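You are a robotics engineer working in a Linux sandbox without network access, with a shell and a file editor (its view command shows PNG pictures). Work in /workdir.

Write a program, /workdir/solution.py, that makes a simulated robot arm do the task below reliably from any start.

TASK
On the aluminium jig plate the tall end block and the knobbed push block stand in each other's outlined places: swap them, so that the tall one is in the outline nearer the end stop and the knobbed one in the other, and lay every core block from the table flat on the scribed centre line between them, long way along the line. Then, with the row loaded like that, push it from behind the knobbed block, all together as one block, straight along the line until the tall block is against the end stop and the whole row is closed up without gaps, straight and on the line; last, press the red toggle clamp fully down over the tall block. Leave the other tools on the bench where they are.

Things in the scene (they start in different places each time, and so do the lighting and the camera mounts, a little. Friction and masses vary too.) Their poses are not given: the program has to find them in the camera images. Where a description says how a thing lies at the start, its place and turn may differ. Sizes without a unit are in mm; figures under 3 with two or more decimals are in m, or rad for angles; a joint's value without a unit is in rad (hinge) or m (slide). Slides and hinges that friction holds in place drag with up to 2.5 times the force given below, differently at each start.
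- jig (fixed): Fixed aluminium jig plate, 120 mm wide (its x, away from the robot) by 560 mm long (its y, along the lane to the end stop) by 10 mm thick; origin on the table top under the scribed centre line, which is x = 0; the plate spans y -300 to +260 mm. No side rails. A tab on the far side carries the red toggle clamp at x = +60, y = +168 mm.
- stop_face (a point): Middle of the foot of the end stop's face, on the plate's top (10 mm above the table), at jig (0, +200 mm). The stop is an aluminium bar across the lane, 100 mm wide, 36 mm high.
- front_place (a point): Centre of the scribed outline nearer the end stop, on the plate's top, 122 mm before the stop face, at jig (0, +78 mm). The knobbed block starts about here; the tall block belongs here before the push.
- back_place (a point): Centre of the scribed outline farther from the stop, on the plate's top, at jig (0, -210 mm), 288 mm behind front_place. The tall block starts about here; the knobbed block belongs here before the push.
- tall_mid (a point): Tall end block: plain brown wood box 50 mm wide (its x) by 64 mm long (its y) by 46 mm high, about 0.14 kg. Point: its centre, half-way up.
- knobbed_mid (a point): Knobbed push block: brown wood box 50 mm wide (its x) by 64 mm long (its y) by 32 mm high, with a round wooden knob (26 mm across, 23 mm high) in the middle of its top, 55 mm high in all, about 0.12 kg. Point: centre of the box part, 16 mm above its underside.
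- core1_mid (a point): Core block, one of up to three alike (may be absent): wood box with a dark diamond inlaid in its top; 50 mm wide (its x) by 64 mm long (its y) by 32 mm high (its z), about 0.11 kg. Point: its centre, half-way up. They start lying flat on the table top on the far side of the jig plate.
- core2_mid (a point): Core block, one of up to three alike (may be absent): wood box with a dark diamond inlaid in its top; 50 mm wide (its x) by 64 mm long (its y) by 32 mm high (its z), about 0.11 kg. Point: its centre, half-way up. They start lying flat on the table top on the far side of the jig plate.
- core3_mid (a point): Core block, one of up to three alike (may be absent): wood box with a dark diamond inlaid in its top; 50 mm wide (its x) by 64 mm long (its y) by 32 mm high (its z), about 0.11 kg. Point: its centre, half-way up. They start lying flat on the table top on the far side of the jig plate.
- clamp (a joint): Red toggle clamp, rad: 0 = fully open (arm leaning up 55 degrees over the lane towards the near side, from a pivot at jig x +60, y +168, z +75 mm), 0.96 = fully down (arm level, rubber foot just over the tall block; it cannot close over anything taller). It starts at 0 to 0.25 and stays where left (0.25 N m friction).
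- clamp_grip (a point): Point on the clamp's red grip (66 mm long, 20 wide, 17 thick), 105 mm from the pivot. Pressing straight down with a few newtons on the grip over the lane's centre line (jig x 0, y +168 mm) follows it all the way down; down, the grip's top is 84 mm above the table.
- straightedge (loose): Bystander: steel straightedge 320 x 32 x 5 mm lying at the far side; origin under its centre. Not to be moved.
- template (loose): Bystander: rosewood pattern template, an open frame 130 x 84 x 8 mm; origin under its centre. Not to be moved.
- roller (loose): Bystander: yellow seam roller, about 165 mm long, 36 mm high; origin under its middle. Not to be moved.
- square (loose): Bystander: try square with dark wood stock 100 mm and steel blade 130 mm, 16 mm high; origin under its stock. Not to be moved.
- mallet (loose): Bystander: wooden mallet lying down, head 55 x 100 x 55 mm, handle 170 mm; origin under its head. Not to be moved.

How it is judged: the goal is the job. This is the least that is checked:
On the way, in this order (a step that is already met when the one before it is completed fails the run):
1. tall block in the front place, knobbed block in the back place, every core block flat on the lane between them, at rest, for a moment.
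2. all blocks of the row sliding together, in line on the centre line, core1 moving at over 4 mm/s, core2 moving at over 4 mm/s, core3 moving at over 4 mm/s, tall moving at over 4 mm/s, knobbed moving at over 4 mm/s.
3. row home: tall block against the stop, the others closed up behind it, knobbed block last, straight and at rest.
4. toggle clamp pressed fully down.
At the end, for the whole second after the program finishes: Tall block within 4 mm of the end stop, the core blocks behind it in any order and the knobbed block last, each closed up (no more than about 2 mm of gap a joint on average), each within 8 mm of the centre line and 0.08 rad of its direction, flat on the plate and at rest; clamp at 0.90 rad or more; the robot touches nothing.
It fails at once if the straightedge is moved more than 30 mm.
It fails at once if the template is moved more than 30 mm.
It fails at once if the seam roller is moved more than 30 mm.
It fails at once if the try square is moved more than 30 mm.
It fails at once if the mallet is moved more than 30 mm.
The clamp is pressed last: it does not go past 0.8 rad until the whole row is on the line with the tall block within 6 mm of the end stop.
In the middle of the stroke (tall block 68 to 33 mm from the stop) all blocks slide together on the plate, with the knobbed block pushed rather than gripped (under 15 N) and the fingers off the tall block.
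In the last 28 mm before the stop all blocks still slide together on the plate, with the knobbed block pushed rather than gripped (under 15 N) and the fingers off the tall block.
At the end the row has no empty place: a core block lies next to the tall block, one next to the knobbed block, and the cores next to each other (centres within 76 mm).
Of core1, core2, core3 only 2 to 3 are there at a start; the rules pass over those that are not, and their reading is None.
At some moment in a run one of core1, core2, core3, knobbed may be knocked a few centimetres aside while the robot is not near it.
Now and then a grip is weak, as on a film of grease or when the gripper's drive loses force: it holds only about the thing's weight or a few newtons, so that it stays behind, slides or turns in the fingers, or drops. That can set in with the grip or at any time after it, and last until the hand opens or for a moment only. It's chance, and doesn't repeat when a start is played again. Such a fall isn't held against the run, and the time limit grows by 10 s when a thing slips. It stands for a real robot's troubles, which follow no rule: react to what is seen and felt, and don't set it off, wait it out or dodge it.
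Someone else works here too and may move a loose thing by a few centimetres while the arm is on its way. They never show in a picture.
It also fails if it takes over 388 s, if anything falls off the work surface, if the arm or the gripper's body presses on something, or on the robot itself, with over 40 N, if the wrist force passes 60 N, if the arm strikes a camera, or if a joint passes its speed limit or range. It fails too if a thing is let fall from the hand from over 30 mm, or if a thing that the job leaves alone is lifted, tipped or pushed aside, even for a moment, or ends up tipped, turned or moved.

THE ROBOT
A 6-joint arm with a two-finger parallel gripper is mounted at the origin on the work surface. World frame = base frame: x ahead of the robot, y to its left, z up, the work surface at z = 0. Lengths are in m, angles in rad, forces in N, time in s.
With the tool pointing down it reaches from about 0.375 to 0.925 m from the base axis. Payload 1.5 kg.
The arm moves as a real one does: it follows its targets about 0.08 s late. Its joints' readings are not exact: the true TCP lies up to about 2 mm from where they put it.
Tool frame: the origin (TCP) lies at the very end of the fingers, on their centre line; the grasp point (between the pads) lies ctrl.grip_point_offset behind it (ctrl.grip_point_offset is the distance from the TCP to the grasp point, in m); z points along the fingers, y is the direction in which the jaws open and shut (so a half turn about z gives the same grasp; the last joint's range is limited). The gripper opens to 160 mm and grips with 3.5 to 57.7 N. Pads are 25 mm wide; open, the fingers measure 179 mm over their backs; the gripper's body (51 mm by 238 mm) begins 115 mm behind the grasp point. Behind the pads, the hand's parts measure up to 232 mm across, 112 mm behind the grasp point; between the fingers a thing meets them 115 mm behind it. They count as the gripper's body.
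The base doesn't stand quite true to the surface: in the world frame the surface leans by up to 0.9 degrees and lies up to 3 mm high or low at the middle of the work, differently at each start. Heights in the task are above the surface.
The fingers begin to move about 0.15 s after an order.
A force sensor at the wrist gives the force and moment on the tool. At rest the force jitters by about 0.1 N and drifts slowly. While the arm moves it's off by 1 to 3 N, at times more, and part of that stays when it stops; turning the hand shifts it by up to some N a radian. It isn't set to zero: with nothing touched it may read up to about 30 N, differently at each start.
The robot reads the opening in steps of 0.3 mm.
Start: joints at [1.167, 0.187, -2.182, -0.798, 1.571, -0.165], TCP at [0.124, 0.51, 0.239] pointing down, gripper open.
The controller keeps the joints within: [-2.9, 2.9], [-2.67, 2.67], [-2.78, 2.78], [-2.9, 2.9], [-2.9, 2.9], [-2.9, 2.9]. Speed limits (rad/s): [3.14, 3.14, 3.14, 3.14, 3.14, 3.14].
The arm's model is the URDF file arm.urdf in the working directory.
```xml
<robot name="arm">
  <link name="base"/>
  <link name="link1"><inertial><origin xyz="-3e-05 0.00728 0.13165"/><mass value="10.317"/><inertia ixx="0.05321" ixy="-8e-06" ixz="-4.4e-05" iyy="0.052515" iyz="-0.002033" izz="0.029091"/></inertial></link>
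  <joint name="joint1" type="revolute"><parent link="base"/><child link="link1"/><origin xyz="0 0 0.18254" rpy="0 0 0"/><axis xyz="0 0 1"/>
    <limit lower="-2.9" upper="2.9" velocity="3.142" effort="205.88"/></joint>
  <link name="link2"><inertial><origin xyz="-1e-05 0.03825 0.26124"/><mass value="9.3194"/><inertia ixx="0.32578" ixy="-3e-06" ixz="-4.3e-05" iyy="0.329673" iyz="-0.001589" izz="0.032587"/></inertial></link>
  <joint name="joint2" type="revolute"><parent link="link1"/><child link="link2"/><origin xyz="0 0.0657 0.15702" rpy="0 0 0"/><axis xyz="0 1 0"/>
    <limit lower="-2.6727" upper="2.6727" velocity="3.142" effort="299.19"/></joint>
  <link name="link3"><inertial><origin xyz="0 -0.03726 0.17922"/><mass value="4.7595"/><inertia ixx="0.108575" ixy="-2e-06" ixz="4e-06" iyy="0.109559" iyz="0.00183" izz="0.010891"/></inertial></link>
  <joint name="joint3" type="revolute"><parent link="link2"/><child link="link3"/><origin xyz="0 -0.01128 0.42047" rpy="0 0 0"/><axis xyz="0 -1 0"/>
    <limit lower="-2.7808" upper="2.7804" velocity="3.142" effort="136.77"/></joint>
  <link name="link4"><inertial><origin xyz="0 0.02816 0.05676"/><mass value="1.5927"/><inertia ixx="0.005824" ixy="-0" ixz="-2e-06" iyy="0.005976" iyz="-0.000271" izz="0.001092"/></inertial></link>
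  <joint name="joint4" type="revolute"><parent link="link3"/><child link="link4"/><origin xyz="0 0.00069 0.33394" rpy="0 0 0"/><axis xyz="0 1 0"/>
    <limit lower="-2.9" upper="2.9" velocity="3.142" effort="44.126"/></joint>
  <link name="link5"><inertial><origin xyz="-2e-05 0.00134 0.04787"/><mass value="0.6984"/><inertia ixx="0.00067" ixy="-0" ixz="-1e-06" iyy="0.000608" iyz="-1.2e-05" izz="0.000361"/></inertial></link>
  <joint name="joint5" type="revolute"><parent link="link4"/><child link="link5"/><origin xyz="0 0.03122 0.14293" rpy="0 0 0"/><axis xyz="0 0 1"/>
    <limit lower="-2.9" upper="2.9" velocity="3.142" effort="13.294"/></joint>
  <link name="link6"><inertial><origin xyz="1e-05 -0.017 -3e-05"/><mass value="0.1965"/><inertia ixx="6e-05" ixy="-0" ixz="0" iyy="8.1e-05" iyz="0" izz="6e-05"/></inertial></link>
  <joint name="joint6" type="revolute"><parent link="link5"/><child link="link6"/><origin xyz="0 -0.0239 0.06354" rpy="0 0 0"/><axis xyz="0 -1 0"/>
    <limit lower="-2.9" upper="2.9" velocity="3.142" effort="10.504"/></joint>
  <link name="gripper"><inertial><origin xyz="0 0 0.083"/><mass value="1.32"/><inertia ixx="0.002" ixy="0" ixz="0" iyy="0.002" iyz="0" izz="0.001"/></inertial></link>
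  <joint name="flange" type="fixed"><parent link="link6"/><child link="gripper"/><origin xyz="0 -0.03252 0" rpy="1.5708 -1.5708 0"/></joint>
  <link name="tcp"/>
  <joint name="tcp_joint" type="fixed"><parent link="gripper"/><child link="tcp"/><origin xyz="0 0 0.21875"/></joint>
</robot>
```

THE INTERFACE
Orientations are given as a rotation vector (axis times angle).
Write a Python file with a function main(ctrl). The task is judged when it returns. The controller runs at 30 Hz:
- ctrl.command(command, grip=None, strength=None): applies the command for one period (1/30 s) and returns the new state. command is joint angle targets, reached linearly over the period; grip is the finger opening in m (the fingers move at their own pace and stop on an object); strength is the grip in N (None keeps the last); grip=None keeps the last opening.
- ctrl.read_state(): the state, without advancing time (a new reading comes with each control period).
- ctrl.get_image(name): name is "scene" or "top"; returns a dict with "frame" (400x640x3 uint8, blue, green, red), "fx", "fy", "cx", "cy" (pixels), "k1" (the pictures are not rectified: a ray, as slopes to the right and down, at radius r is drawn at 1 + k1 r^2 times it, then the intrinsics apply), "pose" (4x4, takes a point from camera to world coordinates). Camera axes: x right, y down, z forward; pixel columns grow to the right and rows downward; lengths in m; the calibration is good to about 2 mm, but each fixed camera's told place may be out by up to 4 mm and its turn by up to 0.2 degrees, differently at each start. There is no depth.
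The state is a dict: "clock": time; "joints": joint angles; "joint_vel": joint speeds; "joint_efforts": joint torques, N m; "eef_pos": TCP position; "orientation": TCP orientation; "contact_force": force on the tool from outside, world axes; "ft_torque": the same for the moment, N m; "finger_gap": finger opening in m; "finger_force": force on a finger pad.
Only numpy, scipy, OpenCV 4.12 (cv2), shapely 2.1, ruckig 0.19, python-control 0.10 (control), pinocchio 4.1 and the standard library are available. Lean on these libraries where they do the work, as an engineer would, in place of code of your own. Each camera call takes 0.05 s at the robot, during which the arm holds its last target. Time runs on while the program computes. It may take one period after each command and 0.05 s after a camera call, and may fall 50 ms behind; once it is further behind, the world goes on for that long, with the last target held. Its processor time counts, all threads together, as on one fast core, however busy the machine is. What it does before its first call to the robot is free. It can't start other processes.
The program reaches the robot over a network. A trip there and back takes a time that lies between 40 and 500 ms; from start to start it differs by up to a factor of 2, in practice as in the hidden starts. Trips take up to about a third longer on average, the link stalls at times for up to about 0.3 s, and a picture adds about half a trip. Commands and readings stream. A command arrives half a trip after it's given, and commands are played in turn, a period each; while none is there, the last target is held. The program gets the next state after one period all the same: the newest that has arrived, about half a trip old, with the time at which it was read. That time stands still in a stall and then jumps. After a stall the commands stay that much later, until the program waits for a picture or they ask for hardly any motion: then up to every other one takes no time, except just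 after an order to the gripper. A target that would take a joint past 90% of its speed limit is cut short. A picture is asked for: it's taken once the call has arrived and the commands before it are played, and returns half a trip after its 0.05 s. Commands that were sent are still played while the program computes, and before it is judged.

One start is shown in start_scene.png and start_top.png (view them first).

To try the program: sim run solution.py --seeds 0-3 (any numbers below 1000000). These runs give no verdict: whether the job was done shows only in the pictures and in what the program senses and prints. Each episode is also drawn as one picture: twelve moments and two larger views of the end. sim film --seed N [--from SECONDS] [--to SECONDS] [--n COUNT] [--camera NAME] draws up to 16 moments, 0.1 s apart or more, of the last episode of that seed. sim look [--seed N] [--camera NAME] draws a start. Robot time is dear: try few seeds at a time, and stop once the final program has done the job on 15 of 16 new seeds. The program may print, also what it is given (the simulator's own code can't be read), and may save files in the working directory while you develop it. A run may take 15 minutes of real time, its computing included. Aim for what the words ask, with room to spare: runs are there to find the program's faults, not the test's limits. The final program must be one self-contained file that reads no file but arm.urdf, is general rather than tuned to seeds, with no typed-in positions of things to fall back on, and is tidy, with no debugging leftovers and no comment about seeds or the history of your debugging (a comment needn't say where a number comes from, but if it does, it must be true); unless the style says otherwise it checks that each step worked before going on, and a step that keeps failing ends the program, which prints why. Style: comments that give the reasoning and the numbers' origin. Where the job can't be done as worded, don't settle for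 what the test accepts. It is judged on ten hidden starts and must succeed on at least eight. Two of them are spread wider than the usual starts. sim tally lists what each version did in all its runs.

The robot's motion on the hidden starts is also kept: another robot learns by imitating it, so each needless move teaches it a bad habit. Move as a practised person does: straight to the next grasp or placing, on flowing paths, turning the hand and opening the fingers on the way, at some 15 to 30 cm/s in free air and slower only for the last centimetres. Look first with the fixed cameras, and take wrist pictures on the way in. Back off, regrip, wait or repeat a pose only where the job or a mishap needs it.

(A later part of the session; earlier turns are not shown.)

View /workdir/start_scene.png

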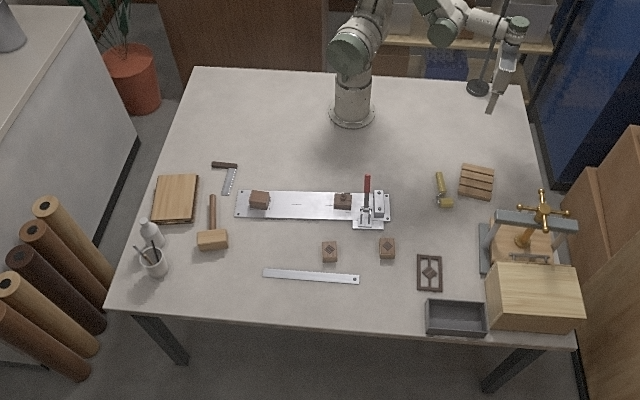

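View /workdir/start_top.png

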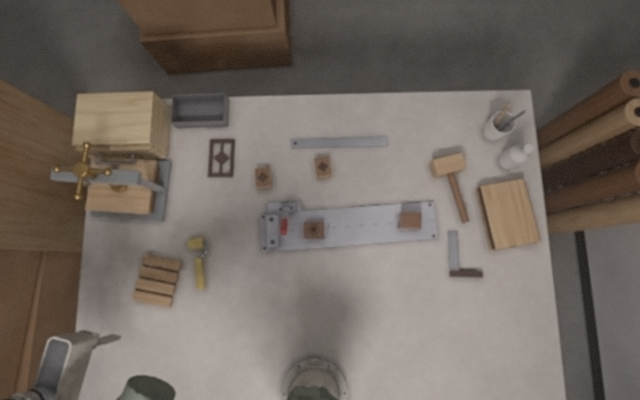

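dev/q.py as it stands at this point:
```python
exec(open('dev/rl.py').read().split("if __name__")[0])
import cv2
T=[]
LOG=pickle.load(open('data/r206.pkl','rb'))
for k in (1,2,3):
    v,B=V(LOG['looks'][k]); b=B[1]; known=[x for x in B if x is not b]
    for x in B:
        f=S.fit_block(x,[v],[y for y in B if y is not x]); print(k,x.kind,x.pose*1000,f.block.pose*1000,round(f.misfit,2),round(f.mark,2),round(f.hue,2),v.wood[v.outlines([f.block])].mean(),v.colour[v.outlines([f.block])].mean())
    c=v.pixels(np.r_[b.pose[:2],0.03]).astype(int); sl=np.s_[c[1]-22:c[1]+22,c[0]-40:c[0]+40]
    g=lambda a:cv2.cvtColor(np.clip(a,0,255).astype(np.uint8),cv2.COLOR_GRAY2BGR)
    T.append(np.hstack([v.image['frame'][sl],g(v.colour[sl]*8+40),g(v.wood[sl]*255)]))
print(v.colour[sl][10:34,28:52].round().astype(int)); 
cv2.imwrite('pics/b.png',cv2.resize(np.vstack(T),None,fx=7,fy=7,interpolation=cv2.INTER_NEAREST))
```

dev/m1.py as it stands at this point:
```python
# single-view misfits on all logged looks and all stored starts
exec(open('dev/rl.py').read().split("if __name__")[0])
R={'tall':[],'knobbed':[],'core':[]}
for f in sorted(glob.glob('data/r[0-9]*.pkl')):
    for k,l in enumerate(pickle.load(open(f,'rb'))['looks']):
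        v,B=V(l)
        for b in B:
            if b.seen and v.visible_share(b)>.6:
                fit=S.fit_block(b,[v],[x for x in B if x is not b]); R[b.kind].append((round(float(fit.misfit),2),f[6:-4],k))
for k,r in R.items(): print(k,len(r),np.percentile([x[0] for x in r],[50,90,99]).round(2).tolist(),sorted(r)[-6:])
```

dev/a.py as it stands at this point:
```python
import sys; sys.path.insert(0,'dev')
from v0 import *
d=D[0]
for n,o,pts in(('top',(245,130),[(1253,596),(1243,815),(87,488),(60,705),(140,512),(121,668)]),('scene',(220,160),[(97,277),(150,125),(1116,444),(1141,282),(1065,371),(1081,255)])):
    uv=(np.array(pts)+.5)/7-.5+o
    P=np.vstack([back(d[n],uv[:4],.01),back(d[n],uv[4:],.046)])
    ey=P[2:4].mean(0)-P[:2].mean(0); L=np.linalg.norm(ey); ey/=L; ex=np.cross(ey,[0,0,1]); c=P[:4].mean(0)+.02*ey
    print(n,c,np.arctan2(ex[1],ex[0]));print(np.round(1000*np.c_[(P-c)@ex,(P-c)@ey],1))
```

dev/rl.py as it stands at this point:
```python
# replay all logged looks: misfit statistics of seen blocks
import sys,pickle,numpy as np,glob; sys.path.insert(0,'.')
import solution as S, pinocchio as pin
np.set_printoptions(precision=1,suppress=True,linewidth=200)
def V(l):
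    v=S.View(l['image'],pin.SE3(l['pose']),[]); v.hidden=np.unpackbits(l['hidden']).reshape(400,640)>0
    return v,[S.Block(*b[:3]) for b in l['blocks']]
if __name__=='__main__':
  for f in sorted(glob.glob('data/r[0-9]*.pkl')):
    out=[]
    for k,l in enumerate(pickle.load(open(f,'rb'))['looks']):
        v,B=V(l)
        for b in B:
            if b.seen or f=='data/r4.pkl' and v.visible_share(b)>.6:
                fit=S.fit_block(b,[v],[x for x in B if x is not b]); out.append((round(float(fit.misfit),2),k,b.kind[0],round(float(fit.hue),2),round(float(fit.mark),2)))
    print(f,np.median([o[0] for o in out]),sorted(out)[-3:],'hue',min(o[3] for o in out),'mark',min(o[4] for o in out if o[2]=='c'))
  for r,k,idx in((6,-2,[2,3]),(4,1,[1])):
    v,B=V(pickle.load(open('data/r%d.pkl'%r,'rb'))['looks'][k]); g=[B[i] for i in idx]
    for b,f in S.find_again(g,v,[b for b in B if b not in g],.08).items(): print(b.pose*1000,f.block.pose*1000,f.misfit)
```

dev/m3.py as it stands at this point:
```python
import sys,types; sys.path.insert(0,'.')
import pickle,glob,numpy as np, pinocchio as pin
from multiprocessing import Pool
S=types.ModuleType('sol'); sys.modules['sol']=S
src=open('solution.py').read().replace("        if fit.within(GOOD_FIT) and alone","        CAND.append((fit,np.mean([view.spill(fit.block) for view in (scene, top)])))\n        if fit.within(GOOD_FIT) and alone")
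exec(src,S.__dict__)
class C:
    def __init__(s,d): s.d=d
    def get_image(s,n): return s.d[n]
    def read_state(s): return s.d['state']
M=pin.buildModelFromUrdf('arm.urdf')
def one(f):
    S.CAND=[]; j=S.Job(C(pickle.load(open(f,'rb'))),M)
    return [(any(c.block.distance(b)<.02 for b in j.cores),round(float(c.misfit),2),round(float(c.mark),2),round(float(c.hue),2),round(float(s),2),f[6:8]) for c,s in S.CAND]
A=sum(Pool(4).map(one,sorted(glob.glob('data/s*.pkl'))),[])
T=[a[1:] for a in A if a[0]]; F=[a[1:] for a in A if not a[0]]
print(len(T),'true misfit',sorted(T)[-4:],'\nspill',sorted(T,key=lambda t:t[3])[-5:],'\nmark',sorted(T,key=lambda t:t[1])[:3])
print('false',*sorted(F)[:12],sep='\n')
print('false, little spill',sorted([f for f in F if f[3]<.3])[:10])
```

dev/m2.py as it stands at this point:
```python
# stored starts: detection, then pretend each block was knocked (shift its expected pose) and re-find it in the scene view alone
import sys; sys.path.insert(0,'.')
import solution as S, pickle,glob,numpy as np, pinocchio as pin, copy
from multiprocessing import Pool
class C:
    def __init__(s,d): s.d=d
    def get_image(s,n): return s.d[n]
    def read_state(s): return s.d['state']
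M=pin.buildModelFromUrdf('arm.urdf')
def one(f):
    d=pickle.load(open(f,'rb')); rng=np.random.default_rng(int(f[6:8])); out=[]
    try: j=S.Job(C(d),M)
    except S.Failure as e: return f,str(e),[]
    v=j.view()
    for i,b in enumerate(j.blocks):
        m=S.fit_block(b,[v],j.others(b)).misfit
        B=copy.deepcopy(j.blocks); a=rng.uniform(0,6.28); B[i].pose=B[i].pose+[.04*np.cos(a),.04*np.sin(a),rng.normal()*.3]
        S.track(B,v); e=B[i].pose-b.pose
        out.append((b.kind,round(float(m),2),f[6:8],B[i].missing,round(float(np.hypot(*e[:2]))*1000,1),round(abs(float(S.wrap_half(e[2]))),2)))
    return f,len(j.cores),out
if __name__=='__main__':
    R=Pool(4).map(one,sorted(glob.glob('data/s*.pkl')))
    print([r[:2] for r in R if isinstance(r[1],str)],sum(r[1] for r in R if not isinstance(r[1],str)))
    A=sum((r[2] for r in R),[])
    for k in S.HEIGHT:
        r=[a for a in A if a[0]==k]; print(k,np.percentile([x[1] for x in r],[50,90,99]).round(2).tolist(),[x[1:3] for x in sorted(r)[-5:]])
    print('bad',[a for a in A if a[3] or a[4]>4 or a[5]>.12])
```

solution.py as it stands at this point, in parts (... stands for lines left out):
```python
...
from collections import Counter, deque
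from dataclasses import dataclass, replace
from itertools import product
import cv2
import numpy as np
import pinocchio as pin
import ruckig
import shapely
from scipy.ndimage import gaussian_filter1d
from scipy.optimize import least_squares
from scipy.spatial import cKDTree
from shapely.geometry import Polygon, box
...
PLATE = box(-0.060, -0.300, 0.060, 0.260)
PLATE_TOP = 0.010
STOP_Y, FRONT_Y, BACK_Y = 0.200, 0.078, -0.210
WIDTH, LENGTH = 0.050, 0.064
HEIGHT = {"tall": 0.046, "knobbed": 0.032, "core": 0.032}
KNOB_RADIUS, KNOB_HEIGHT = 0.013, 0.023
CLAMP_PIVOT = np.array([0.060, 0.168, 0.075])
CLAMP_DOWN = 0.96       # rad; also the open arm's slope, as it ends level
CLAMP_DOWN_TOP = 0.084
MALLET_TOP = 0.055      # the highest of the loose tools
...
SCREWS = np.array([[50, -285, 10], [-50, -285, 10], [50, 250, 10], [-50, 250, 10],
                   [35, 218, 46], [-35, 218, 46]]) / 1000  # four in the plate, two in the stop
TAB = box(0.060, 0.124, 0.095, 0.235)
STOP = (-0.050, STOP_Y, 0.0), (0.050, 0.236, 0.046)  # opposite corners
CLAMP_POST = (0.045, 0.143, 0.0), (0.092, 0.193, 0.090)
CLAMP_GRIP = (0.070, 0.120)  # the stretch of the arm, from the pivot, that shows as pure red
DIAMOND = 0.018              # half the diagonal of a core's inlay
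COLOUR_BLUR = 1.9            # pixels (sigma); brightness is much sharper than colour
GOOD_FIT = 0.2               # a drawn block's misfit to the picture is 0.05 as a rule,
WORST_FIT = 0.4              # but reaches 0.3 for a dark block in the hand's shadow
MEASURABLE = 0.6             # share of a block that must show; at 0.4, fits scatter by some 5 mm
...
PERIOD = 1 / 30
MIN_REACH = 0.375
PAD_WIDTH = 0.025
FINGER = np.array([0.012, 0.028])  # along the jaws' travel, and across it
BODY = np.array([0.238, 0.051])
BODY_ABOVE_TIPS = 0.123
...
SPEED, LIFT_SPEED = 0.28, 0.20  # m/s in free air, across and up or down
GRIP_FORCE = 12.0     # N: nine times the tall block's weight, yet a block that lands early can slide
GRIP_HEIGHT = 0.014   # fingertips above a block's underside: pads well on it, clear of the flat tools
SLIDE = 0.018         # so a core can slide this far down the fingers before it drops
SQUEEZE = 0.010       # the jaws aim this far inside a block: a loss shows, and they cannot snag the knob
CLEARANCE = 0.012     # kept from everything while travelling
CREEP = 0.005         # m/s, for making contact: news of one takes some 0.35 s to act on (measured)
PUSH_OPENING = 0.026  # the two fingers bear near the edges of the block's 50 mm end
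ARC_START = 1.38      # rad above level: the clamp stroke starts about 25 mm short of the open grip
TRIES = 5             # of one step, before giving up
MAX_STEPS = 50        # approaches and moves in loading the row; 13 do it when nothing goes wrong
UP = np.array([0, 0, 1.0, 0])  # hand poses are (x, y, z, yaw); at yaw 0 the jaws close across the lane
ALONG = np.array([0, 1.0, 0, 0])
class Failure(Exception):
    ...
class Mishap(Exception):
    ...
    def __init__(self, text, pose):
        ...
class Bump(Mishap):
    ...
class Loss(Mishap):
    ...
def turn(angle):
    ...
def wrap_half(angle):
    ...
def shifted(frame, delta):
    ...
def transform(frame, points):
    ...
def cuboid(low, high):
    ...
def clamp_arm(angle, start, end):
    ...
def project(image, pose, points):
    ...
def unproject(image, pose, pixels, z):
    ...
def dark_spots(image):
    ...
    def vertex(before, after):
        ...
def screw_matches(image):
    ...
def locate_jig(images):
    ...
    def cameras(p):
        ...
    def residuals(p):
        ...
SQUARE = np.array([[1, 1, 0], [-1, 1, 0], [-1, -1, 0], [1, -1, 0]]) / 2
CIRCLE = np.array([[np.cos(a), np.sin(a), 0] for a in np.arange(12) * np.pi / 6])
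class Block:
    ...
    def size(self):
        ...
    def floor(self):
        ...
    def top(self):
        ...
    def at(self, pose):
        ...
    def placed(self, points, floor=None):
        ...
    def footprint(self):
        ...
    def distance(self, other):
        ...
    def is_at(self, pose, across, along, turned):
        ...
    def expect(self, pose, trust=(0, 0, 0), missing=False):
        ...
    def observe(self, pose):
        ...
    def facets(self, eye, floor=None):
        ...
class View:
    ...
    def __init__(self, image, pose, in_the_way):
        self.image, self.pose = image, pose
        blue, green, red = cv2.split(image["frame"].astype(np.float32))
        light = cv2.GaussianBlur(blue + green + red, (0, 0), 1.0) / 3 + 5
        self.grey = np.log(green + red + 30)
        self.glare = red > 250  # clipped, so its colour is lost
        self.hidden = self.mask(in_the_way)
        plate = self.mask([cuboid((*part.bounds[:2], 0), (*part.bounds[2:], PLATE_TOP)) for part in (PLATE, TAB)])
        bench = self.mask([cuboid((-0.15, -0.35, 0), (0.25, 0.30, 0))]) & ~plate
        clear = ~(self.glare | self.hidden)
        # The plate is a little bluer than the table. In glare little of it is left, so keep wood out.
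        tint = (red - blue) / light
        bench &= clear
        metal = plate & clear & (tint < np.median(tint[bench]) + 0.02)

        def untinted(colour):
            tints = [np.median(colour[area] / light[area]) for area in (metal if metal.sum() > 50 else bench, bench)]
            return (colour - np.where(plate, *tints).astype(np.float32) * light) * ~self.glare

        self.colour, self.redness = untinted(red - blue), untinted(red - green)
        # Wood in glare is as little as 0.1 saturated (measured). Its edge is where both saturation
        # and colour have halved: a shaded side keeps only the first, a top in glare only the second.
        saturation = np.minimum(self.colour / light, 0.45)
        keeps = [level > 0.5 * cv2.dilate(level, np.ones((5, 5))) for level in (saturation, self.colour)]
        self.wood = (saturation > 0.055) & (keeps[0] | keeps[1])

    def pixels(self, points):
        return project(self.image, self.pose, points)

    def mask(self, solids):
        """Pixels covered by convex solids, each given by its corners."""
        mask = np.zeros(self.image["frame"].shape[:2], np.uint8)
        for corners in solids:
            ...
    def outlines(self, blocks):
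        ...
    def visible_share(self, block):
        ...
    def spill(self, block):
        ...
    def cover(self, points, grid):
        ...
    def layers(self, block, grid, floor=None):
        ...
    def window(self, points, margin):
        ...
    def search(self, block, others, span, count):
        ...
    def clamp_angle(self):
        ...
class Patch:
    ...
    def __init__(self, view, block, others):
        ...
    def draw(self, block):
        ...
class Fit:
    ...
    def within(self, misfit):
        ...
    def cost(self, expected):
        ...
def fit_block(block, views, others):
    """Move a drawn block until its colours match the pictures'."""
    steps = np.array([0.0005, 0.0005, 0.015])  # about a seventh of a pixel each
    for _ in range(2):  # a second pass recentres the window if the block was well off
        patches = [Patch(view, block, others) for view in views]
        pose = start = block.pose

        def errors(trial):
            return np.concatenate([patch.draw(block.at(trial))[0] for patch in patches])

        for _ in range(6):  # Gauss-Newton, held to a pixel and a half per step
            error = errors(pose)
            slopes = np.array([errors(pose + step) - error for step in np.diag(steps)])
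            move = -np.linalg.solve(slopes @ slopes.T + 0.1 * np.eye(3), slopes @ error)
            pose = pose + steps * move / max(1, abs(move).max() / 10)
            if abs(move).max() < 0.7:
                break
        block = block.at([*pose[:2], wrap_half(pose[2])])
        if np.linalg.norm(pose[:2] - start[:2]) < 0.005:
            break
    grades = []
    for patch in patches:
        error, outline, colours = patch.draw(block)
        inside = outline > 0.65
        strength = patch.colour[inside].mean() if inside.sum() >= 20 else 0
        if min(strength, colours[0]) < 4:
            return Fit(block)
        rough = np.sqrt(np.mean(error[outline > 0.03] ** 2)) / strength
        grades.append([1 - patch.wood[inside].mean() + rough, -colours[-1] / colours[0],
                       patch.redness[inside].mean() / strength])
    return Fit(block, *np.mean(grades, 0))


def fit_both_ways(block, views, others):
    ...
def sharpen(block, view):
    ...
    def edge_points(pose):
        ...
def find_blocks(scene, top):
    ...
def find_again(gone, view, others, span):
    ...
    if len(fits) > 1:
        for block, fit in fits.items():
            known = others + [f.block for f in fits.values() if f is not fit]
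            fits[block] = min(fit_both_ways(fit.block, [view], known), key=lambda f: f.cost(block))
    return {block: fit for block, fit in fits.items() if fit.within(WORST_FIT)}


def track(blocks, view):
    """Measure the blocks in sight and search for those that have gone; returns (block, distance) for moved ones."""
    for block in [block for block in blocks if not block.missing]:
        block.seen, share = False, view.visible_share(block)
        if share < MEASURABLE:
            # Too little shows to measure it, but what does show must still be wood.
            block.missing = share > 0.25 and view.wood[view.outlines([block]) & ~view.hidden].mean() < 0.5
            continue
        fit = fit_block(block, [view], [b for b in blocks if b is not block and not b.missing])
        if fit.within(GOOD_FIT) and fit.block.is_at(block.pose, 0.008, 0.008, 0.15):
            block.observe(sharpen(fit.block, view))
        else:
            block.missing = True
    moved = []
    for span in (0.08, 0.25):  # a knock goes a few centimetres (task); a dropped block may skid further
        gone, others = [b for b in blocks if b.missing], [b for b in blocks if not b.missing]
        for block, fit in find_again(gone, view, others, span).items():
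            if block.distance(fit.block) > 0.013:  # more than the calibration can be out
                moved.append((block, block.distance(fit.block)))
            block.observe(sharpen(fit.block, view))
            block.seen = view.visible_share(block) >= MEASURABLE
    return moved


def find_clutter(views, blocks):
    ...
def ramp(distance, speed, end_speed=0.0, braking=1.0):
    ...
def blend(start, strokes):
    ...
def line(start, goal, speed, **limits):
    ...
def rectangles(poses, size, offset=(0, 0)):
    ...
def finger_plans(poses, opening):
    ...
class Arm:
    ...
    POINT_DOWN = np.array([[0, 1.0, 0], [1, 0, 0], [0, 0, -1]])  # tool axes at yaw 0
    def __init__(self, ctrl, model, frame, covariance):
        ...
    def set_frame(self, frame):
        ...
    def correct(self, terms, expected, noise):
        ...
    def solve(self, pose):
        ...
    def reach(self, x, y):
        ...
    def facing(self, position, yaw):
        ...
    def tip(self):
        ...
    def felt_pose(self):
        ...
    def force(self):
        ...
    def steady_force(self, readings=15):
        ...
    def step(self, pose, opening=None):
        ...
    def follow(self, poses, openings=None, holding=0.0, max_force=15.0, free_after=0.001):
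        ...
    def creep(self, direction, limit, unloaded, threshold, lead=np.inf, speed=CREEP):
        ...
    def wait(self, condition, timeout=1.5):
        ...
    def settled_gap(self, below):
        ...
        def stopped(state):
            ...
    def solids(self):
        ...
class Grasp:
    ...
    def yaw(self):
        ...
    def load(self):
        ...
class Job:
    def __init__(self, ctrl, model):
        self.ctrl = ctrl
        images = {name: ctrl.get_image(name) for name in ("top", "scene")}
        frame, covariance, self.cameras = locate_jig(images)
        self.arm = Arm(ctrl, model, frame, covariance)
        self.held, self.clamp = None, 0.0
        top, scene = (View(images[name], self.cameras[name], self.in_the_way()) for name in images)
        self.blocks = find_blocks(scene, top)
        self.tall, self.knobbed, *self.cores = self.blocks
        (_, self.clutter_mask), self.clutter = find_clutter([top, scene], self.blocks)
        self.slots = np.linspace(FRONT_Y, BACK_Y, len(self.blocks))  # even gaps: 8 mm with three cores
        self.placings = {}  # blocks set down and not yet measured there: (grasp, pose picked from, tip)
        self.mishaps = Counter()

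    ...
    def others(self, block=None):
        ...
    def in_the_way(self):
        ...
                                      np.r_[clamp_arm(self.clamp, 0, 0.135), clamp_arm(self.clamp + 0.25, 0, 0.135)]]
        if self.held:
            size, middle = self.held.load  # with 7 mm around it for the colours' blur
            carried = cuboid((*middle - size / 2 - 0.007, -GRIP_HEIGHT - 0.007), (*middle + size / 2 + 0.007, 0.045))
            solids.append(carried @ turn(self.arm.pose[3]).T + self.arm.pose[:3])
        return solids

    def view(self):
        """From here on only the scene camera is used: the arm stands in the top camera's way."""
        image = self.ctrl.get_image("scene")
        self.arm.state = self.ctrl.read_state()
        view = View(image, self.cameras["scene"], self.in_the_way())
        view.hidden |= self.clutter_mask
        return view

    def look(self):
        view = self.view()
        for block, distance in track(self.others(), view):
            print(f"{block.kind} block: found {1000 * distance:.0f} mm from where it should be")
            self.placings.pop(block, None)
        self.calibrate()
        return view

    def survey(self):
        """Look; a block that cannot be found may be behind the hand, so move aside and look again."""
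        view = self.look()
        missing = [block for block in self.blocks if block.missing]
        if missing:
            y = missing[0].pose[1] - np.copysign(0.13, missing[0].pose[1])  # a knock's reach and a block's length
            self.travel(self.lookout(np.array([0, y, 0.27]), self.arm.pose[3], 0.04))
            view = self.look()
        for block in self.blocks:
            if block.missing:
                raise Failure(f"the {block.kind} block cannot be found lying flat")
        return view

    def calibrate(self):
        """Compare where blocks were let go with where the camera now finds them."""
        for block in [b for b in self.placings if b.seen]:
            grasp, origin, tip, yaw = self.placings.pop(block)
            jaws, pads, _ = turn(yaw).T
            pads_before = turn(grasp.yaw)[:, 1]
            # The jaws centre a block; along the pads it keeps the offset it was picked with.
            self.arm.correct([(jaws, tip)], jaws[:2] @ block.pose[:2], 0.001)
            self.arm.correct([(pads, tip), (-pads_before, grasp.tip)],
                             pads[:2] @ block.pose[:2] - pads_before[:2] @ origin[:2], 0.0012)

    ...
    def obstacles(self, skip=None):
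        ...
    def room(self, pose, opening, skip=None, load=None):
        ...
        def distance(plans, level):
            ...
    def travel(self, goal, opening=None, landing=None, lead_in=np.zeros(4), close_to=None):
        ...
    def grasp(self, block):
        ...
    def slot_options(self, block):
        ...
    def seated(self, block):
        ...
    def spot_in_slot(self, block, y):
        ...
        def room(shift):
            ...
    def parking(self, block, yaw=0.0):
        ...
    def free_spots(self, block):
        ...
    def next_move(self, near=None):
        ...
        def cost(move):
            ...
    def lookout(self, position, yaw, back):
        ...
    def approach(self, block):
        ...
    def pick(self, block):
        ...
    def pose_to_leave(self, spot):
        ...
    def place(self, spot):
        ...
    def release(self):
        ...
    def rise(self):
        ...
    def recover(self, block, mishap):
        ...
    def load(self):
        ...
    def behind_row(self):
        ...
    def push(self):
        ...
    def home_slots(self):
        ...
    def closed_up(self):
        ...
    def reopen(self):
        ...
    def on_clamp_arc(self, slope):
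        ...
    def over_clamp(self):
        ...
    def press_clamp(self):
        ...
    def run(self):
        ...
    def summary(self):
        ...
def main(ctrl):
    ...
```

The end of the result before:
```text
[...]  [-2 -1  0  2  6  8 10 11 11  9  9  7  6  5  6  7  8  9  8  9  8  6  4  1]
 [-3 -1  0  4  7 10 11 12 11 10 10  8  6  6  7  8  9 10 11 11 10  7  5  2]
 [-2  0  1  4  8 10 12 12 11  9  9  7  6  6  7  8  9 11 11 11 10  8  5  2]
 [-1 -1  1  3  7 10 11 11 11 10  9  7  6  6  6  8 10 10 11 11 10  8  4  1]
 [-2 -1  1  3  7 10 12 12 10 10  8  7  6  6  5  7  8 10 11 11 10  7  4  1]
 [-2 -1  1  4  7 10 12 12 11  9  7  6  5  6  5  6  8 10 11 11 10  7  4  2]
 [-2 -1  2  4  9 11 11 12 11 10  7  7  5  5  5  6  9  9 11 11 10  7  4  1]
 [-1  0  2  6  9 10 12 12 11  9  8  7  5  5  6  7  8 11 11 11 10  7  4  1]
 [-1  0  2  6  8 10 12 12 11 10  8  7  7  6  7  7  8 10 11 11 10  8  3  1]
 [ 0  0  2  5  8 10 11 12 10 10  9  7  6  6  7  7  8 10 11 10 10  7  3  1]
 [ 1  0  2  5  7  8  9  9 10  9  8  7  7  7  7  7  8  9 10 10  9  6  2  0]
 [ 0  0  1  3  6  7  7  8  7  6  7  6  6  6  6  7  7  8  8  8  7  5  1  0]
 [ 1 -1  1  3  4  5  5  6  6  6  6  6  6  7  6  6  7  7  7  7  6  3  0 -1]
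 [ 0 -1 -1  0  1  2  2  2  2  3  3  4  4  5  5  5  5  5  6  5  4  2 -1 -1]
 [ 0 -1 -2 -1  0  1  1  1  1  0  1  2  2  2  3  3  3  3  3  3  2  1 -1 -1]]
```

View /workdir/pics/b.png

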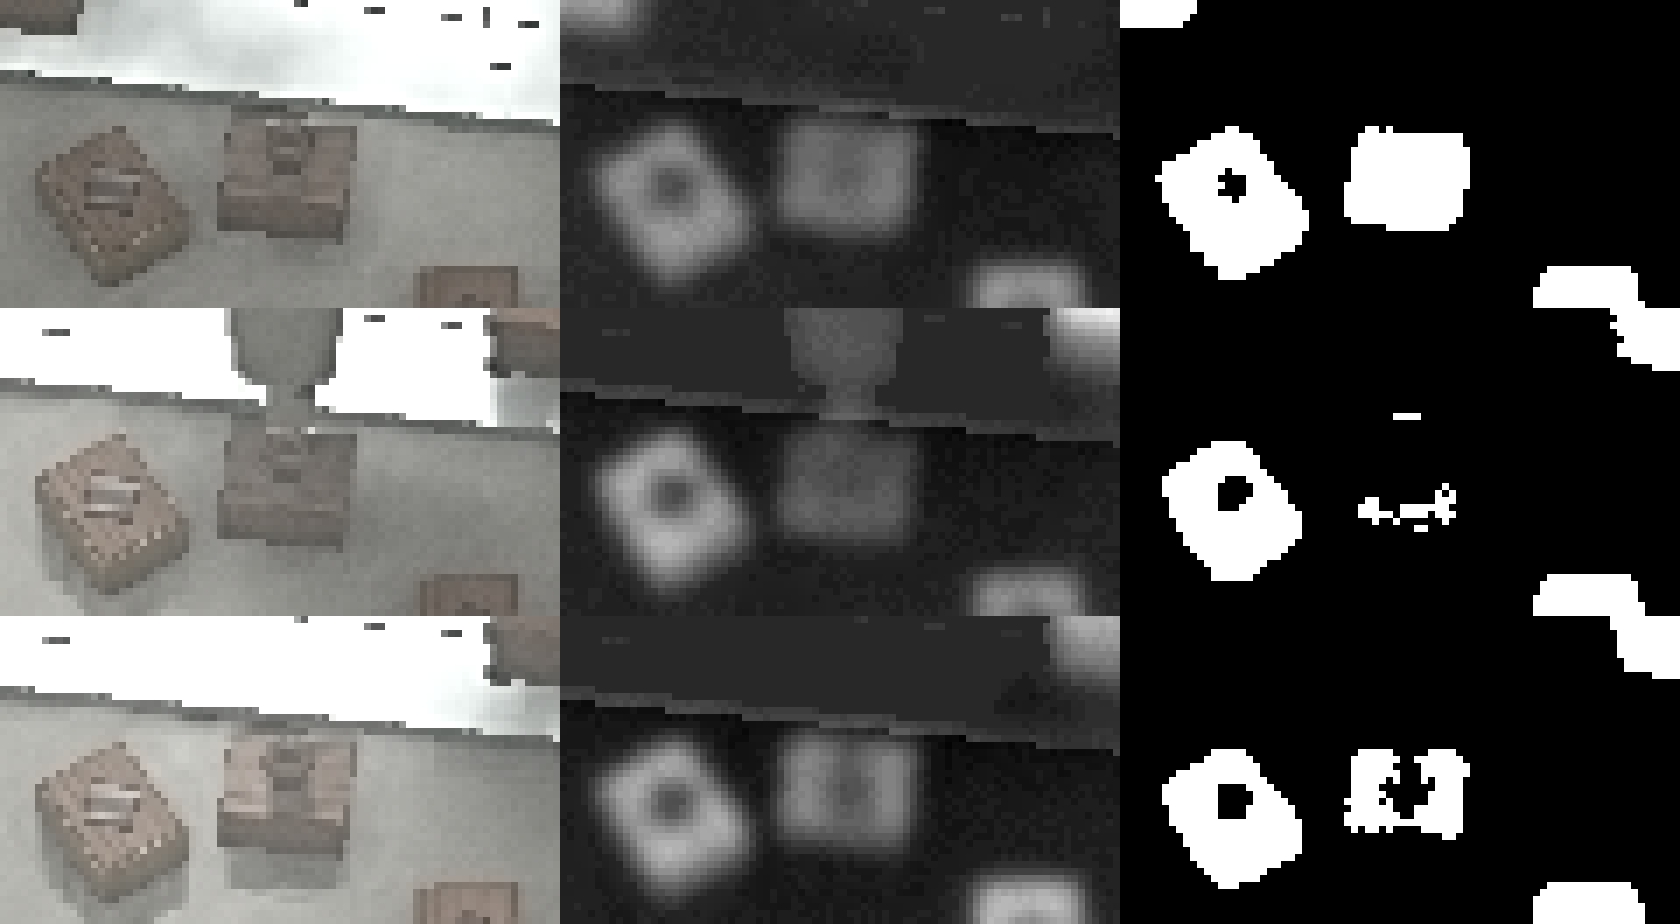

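```bash
cd /workdir && cat > dev/m4.py <<'P'
exec(open('dev/rl.py').read().split("if __name__")[0])
import cv2
from multiprocessing import Pool
def one(f):
    out=[]
    for k,l in enumerate(pickle.load(open(f,'rb'))['looks']):
        v,B=V(l); light=cv2.GaussianBlur(l['image']['frame'].astype(np.float32).sum(2),(0,0),1.0)/3+5
        sat=v.colour/light
        sm=cv2.GaussianBlur(np.where(v.glare|v.hidden,0.05,sat).astype(np.float32),(0,0),2)
        base=np.clip(cv2.morphologyEx(sm,cv2.MORPH_OPEN,np.ones((27,27))),-.05,.03)
        s2=(sat-base)*~v.glare
        area=v.mask([S.cuboid((-.17,-.28,0),(.25,.2,0))])&~v.hidden&(cv2.dilate(v.outlines(B).astype(np.uint8),np.ones((9,9)))==0)
        seen=[b for b in B if v.visible_share(b)>.6 and (b.seen or f.endswith('206.pkl'))]
        if not seen: continue
        m=lambda s:min(float(np.percentile(s[(cv2.erode(v.outlines([b]).astype(np.uint8),np.ones((3,3)))>0)&~v.hidden],25)) for b in seen)
        out.append((f[6:-4],k,m(sat),m(s2),*[int((s[area]>t).sum()) for s in (sat,s2) for t in (.025,.035,.055)]))
    return out
A=sum(Pool(4).map(one,sorted(glob.glob('data/r[0-9]*.pkl'))),[])
for a in sorted(A,key=lambda a:a[2])[:12]: print(a[:2],np.round(a[2:4],3).tolist(),a[4:])
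N=np.array([a[4:] for a in A]); print(np.percentile(N,[50,75,90,97],axis=0))
for a in sorted(A,key=lambda a:-a[8]+a[6])[:12]: print(a[:2],np.round(a[2:4],3).tolist(),a[4:])
P
OMP_NUM_THREADS=1 python dev/m4.py
```

```text
('206', 2) [0.035, 0.045] (72, 22, 11, 60, 27, 10)
('206', 3) [0.047, 0.057] (51, 6, 2, 52, 8, 1)
('206', 1) [0.061, 0.067] (116, 32, 13, 139, 35, 14)
('4', 4) [0.066, 0.053] (66, 42, 20, 62, 43, 18)
('18', 2) [0.069, 0.08] (157, 57, 7, 148, 82, 12)
('4', 5) [0.076, 0.066] (71, 44, 24, 68, 40, 21)
('31', 8) [0.083, 0.084] (13, 9, 6, 30, 10, 7)
('31', 5) [0.085, 0.082] (30, 9, 6, 40, 10, 7)
('206', 0) [0.086, 0.091] (85, 17, 3, 86, 19, 3)
('31', 7) [0.088, 0.083] (30, 8, 1, 27, 9, 1)
('4', 2) [0.088, 0.074] (102, 47, 24, 98, 48, 25)
('4', 1) [0.09, 0.092] (56, 34, 18, 43, 32, 13)
[[170.   78.   26.  118.   55.5  20.5]
 [268.5 124.2  45.  196.2  92.   38.2]
 [352.5 211.   67.5 270.5 138.5  55. ]
 [464.5 345.9 199.7 402.2 277.3 121.4]]
('106', 0) [0.339, 0.336] (461, 325, 88, 469, 326, 90)
('106', 2) [0.345, 0.342] (386, 265, 44, 385, 263, 55)
('106', 3) [0.34, 0.339] (402, 263, 40, 397, 258, 54)
('100', 0) [0.227, 0.231] (345, 225, 49, 366, 239, 53)
('106', 1) [0.345, 0.342] (378, 243, 53, 363, 229, 47)
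('81', 0) [0.106, 0.102] (574, 437, 224, 529, 399, 190)
('100', 2) [0.235, 0.24] (274, 178, 33, 309, 202, 40)
('8', 5) [0.237, 0.226] (364, 233, 66, 369, 231, 62)
('106', 6) [0.373, 0.374] (354, 219, 45, 300, 200, 44)
('8', 3) [0.208, 0.211] (274, 144, 11, 291, 161, 10)
('106', 4) [0.345, 0.337] (335, 229, 48, 292, 197, 47)
('18', 0) [0.117, 0.11] (315, 194, 64, 310, 213, 70)
```

```bash
cd /workdir && python - <<'P'
exec(open('dev/ed.py').read())
between("        # Wood in glare is as little as 0.1 saturated","\n    def pixels",'''        # Wood is 0.3 saturated as a rule, but only 0.04 under a sheen, which also pales the bench's
        # shadows (measured). So the threshold follows the blocks, the most saturated 3 % in view.
        saturation = np.minimum(self.colour / light, 0.45)
        threshold = np.clip(0.22 * np.percentile(saturation[bench | plate & clear], 98), 0.02, 0.055)
        # Its edge is where both saturation and colour have halved: a shaded side keeps only the
        # first, a top in glare only the second.
        keeps = [level > 0.5 * cv2.dilate(level, np.ones((5, 5))) for level in (saturation, self.colour)]
        self.wood = (saturation > threshold) & (keeps[0] | keeps[1])
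''')
rep("the most saturated 3 % in view","the most saturated 2 % of the bench")
rep('''        if min(strength, colours[0]) < 4:
            return Fit(block)
        rough = np.sqrt(np.mean(error[outline > 0.03] ** 2)) / strength
''','''        if min(strength, colours[0]) < 2.5:  # the palest block had 4 (measured)
            return Fit(block)
        # The bench's own colour varies by a level or so, which must not count against a pale block.
        rough = np.sqrt(np.mean(error[outline > 0.03] ** 2)) / np.hypot(strength, 10)
''')
between("def track(blocks, view):","    for block in [block for block in blocks if not",'''def track(blocks, view):
    """Measure the blocks in sight, and mark those that are not where they should be as missing."""
''')
rep('''            block.missing = True
    moved = []
''','''            block.missing = True


def relocate(blocks, view):
    """Search for the missing blocks; returns (block, distance) for those found to have moved."""
    moved = []
''')
between("    def view(self):","    def survey",'''    def view(self, camera):
        image = self.ctrl.get_image(camera)
        self.arm.state = self.ctrl.read_state()
        view = View(image, self.cameras[camera], self.in_the_way())
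        view.hidden |= self.clutter_masks[camera]
        return view

    def look(self):
        """The scene camera is the sharper and less often blocked; the top one helps with a missing block."""
        blocks, view = self.others(), self.view("scene")
        track(blocks, view)
        moved = relocate(blocks, view)
        self.calibrate([block for block, _ in moved])
        if any(block.missing for block in blocks):
            moved += relocate(blocks, self.view("top"))
        for block, distance in moved:
            print(f"{block.kind} block: found {1000 * distance:.0f} mm from where it should be")
        return view

''')
rep('''        (_, self.clutter_mask), self.clutter = find_clutter([top, scene], self.blocks)
''','''        masks, self.clutter = find_clutter([top, scene], self.blocks)
        self.clutter_masks = dict(zip(images, masks))
''')
rep('''    def calibrate(self):
        """Compare where blocks were let go with where the camera now finds them."""
        for block in [b for b in self.placings if b.seen]:
            grasp, origin, tip, yaw = self.placings.pop(block)
''','''    def calibrate(self, moved):
        """Compare where blocks were let go with where the camera now finds them, unless they have moved."""
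        for block in [b for b in self.placings if b.seen or b.missing or b in moved]:
            grasp, origin, tip, yaw = self.placings.pop(block)
            if block.missing or block in moved:
                continue
''')
save()
P
sed -i 's/S.track(B,v);/S.track(B,v); S.relocate(B,v);/; s/j.view()/j.view("scene")/' dev/m2.py
export OMP_NUM_THREADS=1; python dev/q.py | head -15; python dev/m1.py; python dev/m2.py; python dev/m3.py | grep -E "true|little|spill"
cat > dev/m5.py <<'P'
# top-camera fallback: at every stored start, and every logged end, re-find each block from a 40 mm wrong pose in the top view only
exec(open('dev/m2.py').read().split("def one")[0])
def one(f):
    d=pickle.load(open(f,'rb')); rng=np.random.default_rng(int(f[6:8])); out=[]
    j=S.Job(C(d),M); v=j.view("top")
    for i,b in enumerate(j.blocks):
        B=copy.deepcopy(j.blocks); a=rng.uniform(0,6.28); B[i].pose=B[i].pose+[.04*np.cos(a),.04*np.sin(a),rng.normal()*.3]; B[i].missing=True
        S.relocate(B,v); e=B[i].pose-b.pose
        out.append((b.kind,f[6:8],B[i].missing,round(float(np.hypot(*e[:2]))*1000,1),round(abs(float(S.wrap_half(e[2]))),2)))
    return out, sum(s.area for s in j.clutter), min(j.grasp(b).play for b in j.blocks)
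R=Pool(4).map(one,sorted(glob.glob('data/s*.pkl'))); A=sum((r[0] for r in R),[])
print(np.percentile([a[3:] for a in A],[50,90,99],axis=0)); print([a for a in A if a[2] or a[3]>6 or a[4]>.15]); print(np.percentile([r[1] for r in R],[0,50,100]),sorted(r[2] for r in R)[:5])
P
python dev/m5.py
```

```text
1 tall [   9.9 -198.5  -22.5] [  10.4 -201.5   11.9] 0.08 0.0 0.67 0.8363636363636363 13.190161
1 knobbed [109.9 -50.6   0.7] [109.9 -50.7  -2.7] 0.15 -0.04 0.73 0.7755681818181818 6.416025
1 core [ 213.4  133.9 1139.7] [ 213.4  134.4 1160.3] 0.04 0.69 0.64 0.9046321525885559 12.9657755
1 core [  194.     46.2 -1427. ] [  195.     46.7 -1426.7] 0.06 0.74 0.64 0.8910614525139665 10.677482
1 core [ 139.5 -136.8 -897.5] [ 139.4 -136.7 -893.3] 0.06 0.79 0.64 0.8739255014326648 9.192182
2 tall [  3.1  76.1 -13.9] [  2.2  76.1 -49.7] 0.08 -0.05 0.67 0.8415300546448088 15.48873
2 knobbed [109.9 -50.6   0.7] [108.3 -50.7  -1.7] 0.42 0.01 0.78 0.45821325648414984 4.0409117
2 core [ 213.4  133.8 1138.5] [ 213.3  134.  1150.3] 0.05 0.66 0.65 0.9098360655737705 13.61596
2 core [  194.     46.4 -1426.7] [  194.5    47.  -1421.5] 0.09 0.78 0.66 0.8635097493036211 10.343543
2 core [ 139.5 -136.8 -901.4] [ 139.  -137.1 -918.5] 0.15 0.82 0.69 0.7873563218390804 10.358225
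3 tall [  3.   76.2 -21.1] [  1.   76.5 -41.5] 0.07 -0.06 0.69 0.8494623655913979 11.33533
3 knobbed [109.9 -50.6   0.7] [112.8 -50.9  28.6] 0.18 -0.49 0.79 0.7228571428571429 6.6557784
3 core [ 213.4  133.7 1137.9] [ 213.2  134.  1144. ] 0.06 0.65 0.66 0.9083557951482479 13.675812
3 core [  193.9    46.4 -1428.8] [  194.4    46.5 -1435.4] 0.06 0.72 0.68 0.8917378917378918 14.30429
3 core [ 139.5 -136.7 -903.6] [ 138.8 -136.6 -917.5] 0.12 0.83 0.69 0.7971428571428572 10.596476
tall 327 [0.05, 0.08, 0.13] [(0.12, '11', 0), (0.12, '11', 1), (0.14, '4', 2), (0.15, '81', 1), (0.15, '81', 2), (0.16, '81', 0)]
knobbed 411 [0.06, 0.09, 0.15] [(0.14, '4', 4), (0.15, '206', 1), (0.15, '31', 10), (0.17, '31', 3), (0.2, '4', 5), (0.22, '18', 2)]
core 1023 [0.04, 0.06, 0.09] [(0.11, '206', 0), (0.11, '4', 12), (0.11, '4', 13), (0.12, '206', 3), (0.15, '106', 11), (0.15, '206', 2)]
[] 241
tall [0.05, 0.07, 0.13] [(0.08, '48'), (0.09, '04'), (0.1, '26'), (0.13, '11'), (0.15, '81')]
knobbed [0.05, 0.07, 0.1] [(0.08, '66'), (0.09, '81'), (0.09, '83'), (0.1, '18'), (0.1, '50')]
core [0.03, 0.05, 0.07] [(0.06, '90'), (0.07, '18'), (0.07, '26'), (0.07, '46'), (0.08, '83')]
bad [('tall', 0.03, '03', False, 4.3, 0.01), ('tall', 0.06, '75', False, 4.3, 0.0)]
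241 true misfit [(0.06, 0.57, 0.65, 0.0, '18'), (0.06, 0.59, 0.65, 0.0, '34'), (0.06, 0.63, 0.68, 0.0, '83'), (0.08, 0.67, 0.63, 0.0, '81')] 
spill [(0.04, 0.3, 0.59, 0.01, '99'), (0.05, 0.45, 0.61, 0.02, '35'), (0.04, 0.48, 0.62, 0.02, '43'), (0.04, 0.27, 0.58, 0.02, '99'), (0.05, 0.49, 0.62, 0.06, '52')] 
false, little spill []
[[1.6  0.01]
 [3.2  0.02]
 [4.9  0.03]]
[]
[0.06919058 0.11503513 0.17922773] [np.float64(0.007), np.float64(0.008448906584749654), np.float64(0.008485487288226446), np.float64(0.009019686397146945), np.float64(0.009253090912863676)]
```

```bash
cd /workdir && python - <<'P'
exec(open('dev/ed.py').read())
rep("0.22 * np.percentile(saturation[bench | plate & clear], 98)","0.2 * np.percentile(saturation[bench | plate & clear], 97)")
rep("the most saturated 2 % of the bench","the most saturated 3 % of the bench")
save()
P
export OMP_NUM_THREADS=1; python dev/q.py | head -15 | grep knobbed; python dev/m1.py; python dev/m2.py; python dev/m3.py | grep -E "true|little|spill"; python dev/m5.py
cat > dev/m6.py <<'P'
# every logged look: each seen block is believed 40 mm away from where it is; must be marked missing and be found again.
exec(open('dev/rl.py').read().split("if __name__")[0])
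import copy
from multiprocessing import Pool
def one(f):
    out=[]; rng=np.random.default_rng(1)
    for k,l in enumerate(pickle.load(open(f,'rb'))['looks']):
        v,B0=V(l)
        seen=[i for i,b in enumerate(B0) if b.seen and v.visible_share(b)>.6]
        if not seen: continue
        i=rng.choice(seen); B=copy.deepcopy(B0); a=rng.uniform(0,6.28); B[i].pose=B[i].pose+[.04*np.cos(a),.04*np.sin(a),rng.normal()*.2]
        sh=v.visible_share(B[i])
        S.track(B,v); S.relocate(B,v)
        worst=max(min((np.hypot(*(b.pose-c.pose)[:2])*1000+30*abs(S.wrap_half(b.pose[2]-c.pose[2])) for c in B if c.kind==b.kind)) for b in B0 if b.seen)
        out.append((f[6:-4],k,B[i].kind,round(float(sh),2),any(b.missing for b in B),round(float(worst),1)))
    return out
A=sum(Pool(4).map(one,sorted(glob.glob('data/r[0-9]*.pkl'))),[])
print(len(A)); print(*[a for a in A if (a[4] or a[5]>8) and a[3]>=.6],sep='\n')
P
python dev/m6.py
```

```text
1 knobbed [109.9 -50.6   0.7] [109.9 -50.7  -2.7] 0.14 -0.04 0.73 0.7897727272727273 6.416025
2 knobbed [109.9 -50.6   0.7] [108.3 -50.7  -1.7] 0.23 0.01 0.78 0.6138328530259366 4.0409117
3 knobbed [109.9 -50.6   0.7] [112.8 -50.9  28.6] 0.16 -0.49 0.79 0.7428571428571429 6.6557784
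tall 327 [0.05, 0.08, 0.13] [(0.12, '11', 0), (0.12, '11', 1), (0.13, '4', 2), (0.15, '81', 1), (0.15, '81', 2), (0.16, '81', 0)]
knobbed 411 [0.06, 0.09, 0.14] [(0.14, '28', 3), (0.14, '4', 3), (0.15, '31', 10), (0.17, '31', 3), (0.17, '4', 5), (0.19, '18', 2)]
core 1023 [0.04, 0.06, 0.09] [(0.11, '206', 0), (0.11, '4', 12), (0.11, '4', 13), (0.12, '206', 3), (0.15, '106', 11), (0.15, '206', 2)]
[] 241
tall [0.05, 0.07, 0.13] [(0.08, '48'), (0.09, '04'), (0.1, '26'), (0.13, '11'), (0.14, '81')]
knobbed [0.05, 0.07, 0.09] [(0.08, '66'), (0.09, '18'), (0.09, '81'), (0.09, '83'), (0.1, '50')]
core [0.03, 0.05, 0.07] [(0.06, '90'), (0.07, '18'), (0.07, '26'), (0.07, '46'), (0.08, '83')]
bad [('tall', 0.03, '03', False, 4.3, 0.01), ('tall', 0.06, '75', False, 4.3, 0.0)]
241 true misfit [(0.06, 0.57, 0.65, 0.0, '18'), (0.06, 0.59, 0.65, 0.0, '34'), (0.06, 0.63, 0.68, 0.0, '83'), (0.08, 0.67, 0.63, 0.0, '81')] 
spill [(0.04, 0.3, 0.59, 0.01, '99'), (0.05, 0.45, 0.61, 0.02, '35'), (0.04, 0.48, 0.62, 0.02, '43'), (0.04, 0.27, 0.58, 0.02, '99'), (0.05, 0.49, 0.62, 0.06, '52')] 
false, little spill []
[[1.6  0.01]
 [3.2  0.02]
 [4.9  0.03]]
[]
[0.06919058 0.11503513 0.17922773] [np.float64(0.007), np.float64(0.008448906584749654), np.float64(0.008485487288226446), np.float64(0.009019686397146945), np.float64(0.009253090912863676)]
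456
('0', 7, 'core', 1.0, True, 46.2)
('1', 9, 'core', 1.0, True, 49.0)
('100', 12, 'core', 1.0, True, 42.3)
('103', 12, 'knobbed', 1.0, True, 42.3)
('104', 10, 'knobbed', 1.0, True, 26.7)
('106', 10, 'tall', 1.0, True, 20.9)
('106', 11, 'core', 0.99, False, 10.0)
('106', 17, 'core', 1.0, False, 11.3)
('106', 20, 'core', 1.0, False, 18.2)
('106', 21, 'core', 1.0, False, 17.2)
('107', 9, 'core', 1.0, True, 53.4)
('107', 18, 'core', 1.0, True, 49.1)
('11', 9, 'core', 0.98, True, 64.3)
('11', 10, 'knobbed', 1.0, True, 26.4)
('16', 8, 'knobbed', 1.0, True, 27.3)
('18', 10, 'knobbed', 1.0, True, 26.4)
('2', 9, 'core', 1.0, True, 46.1)
('24', 12, 'knobbed', 1.0, True, 46.4)
('25', 9, 'core', 1.0, True, 49.8)
('25', 12, 'core', 1.0, True, 42.3)
('26', 9, 'core', 1.0, True, 50.3)
('27', 9, 'core', 0.85, True, 38.9)
('27', 11, 'core', 0.99, True, 41.3)
('27', 12, 'core', 1.0, False, 9.6)
('29', 12, 'core', 1.0, False, 10.0)
('29', 13, 'knobbed', 1.0, True, 50.6)
('3', 11, 'core', 1.0, True, 51.3)
('4', 12, 'core', 1.0, True, 42.3)
('5', 9, 'core', 1.0, True, 48.4)
('51', 9, 'core', 1.0, True, 51.3)
('52', 10, 'knobbed', 1.0, True, 27.0)
('52', 11, 'core', 1.0, True, 41.3)
('6', 11, 'core', 1.0, True, 41.3)
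('66', 9, 'core', 1.0, True, 63.8)
('75', 9, 'core', 1.0, True, 52.9)
('8', 11, 'core', 1.0, True, 41.3)
('80', 12, 'core', 1.0, True, 42.3)
('81', 9, 'core', 0.94, True, 43.2)
('81', 10, 'knobbed', 1.0, True, 46.6)
('99', 7, 'core', 0.98, True, 22.1)
('99', 12, 'core', 1.0, True, 42.3)
```

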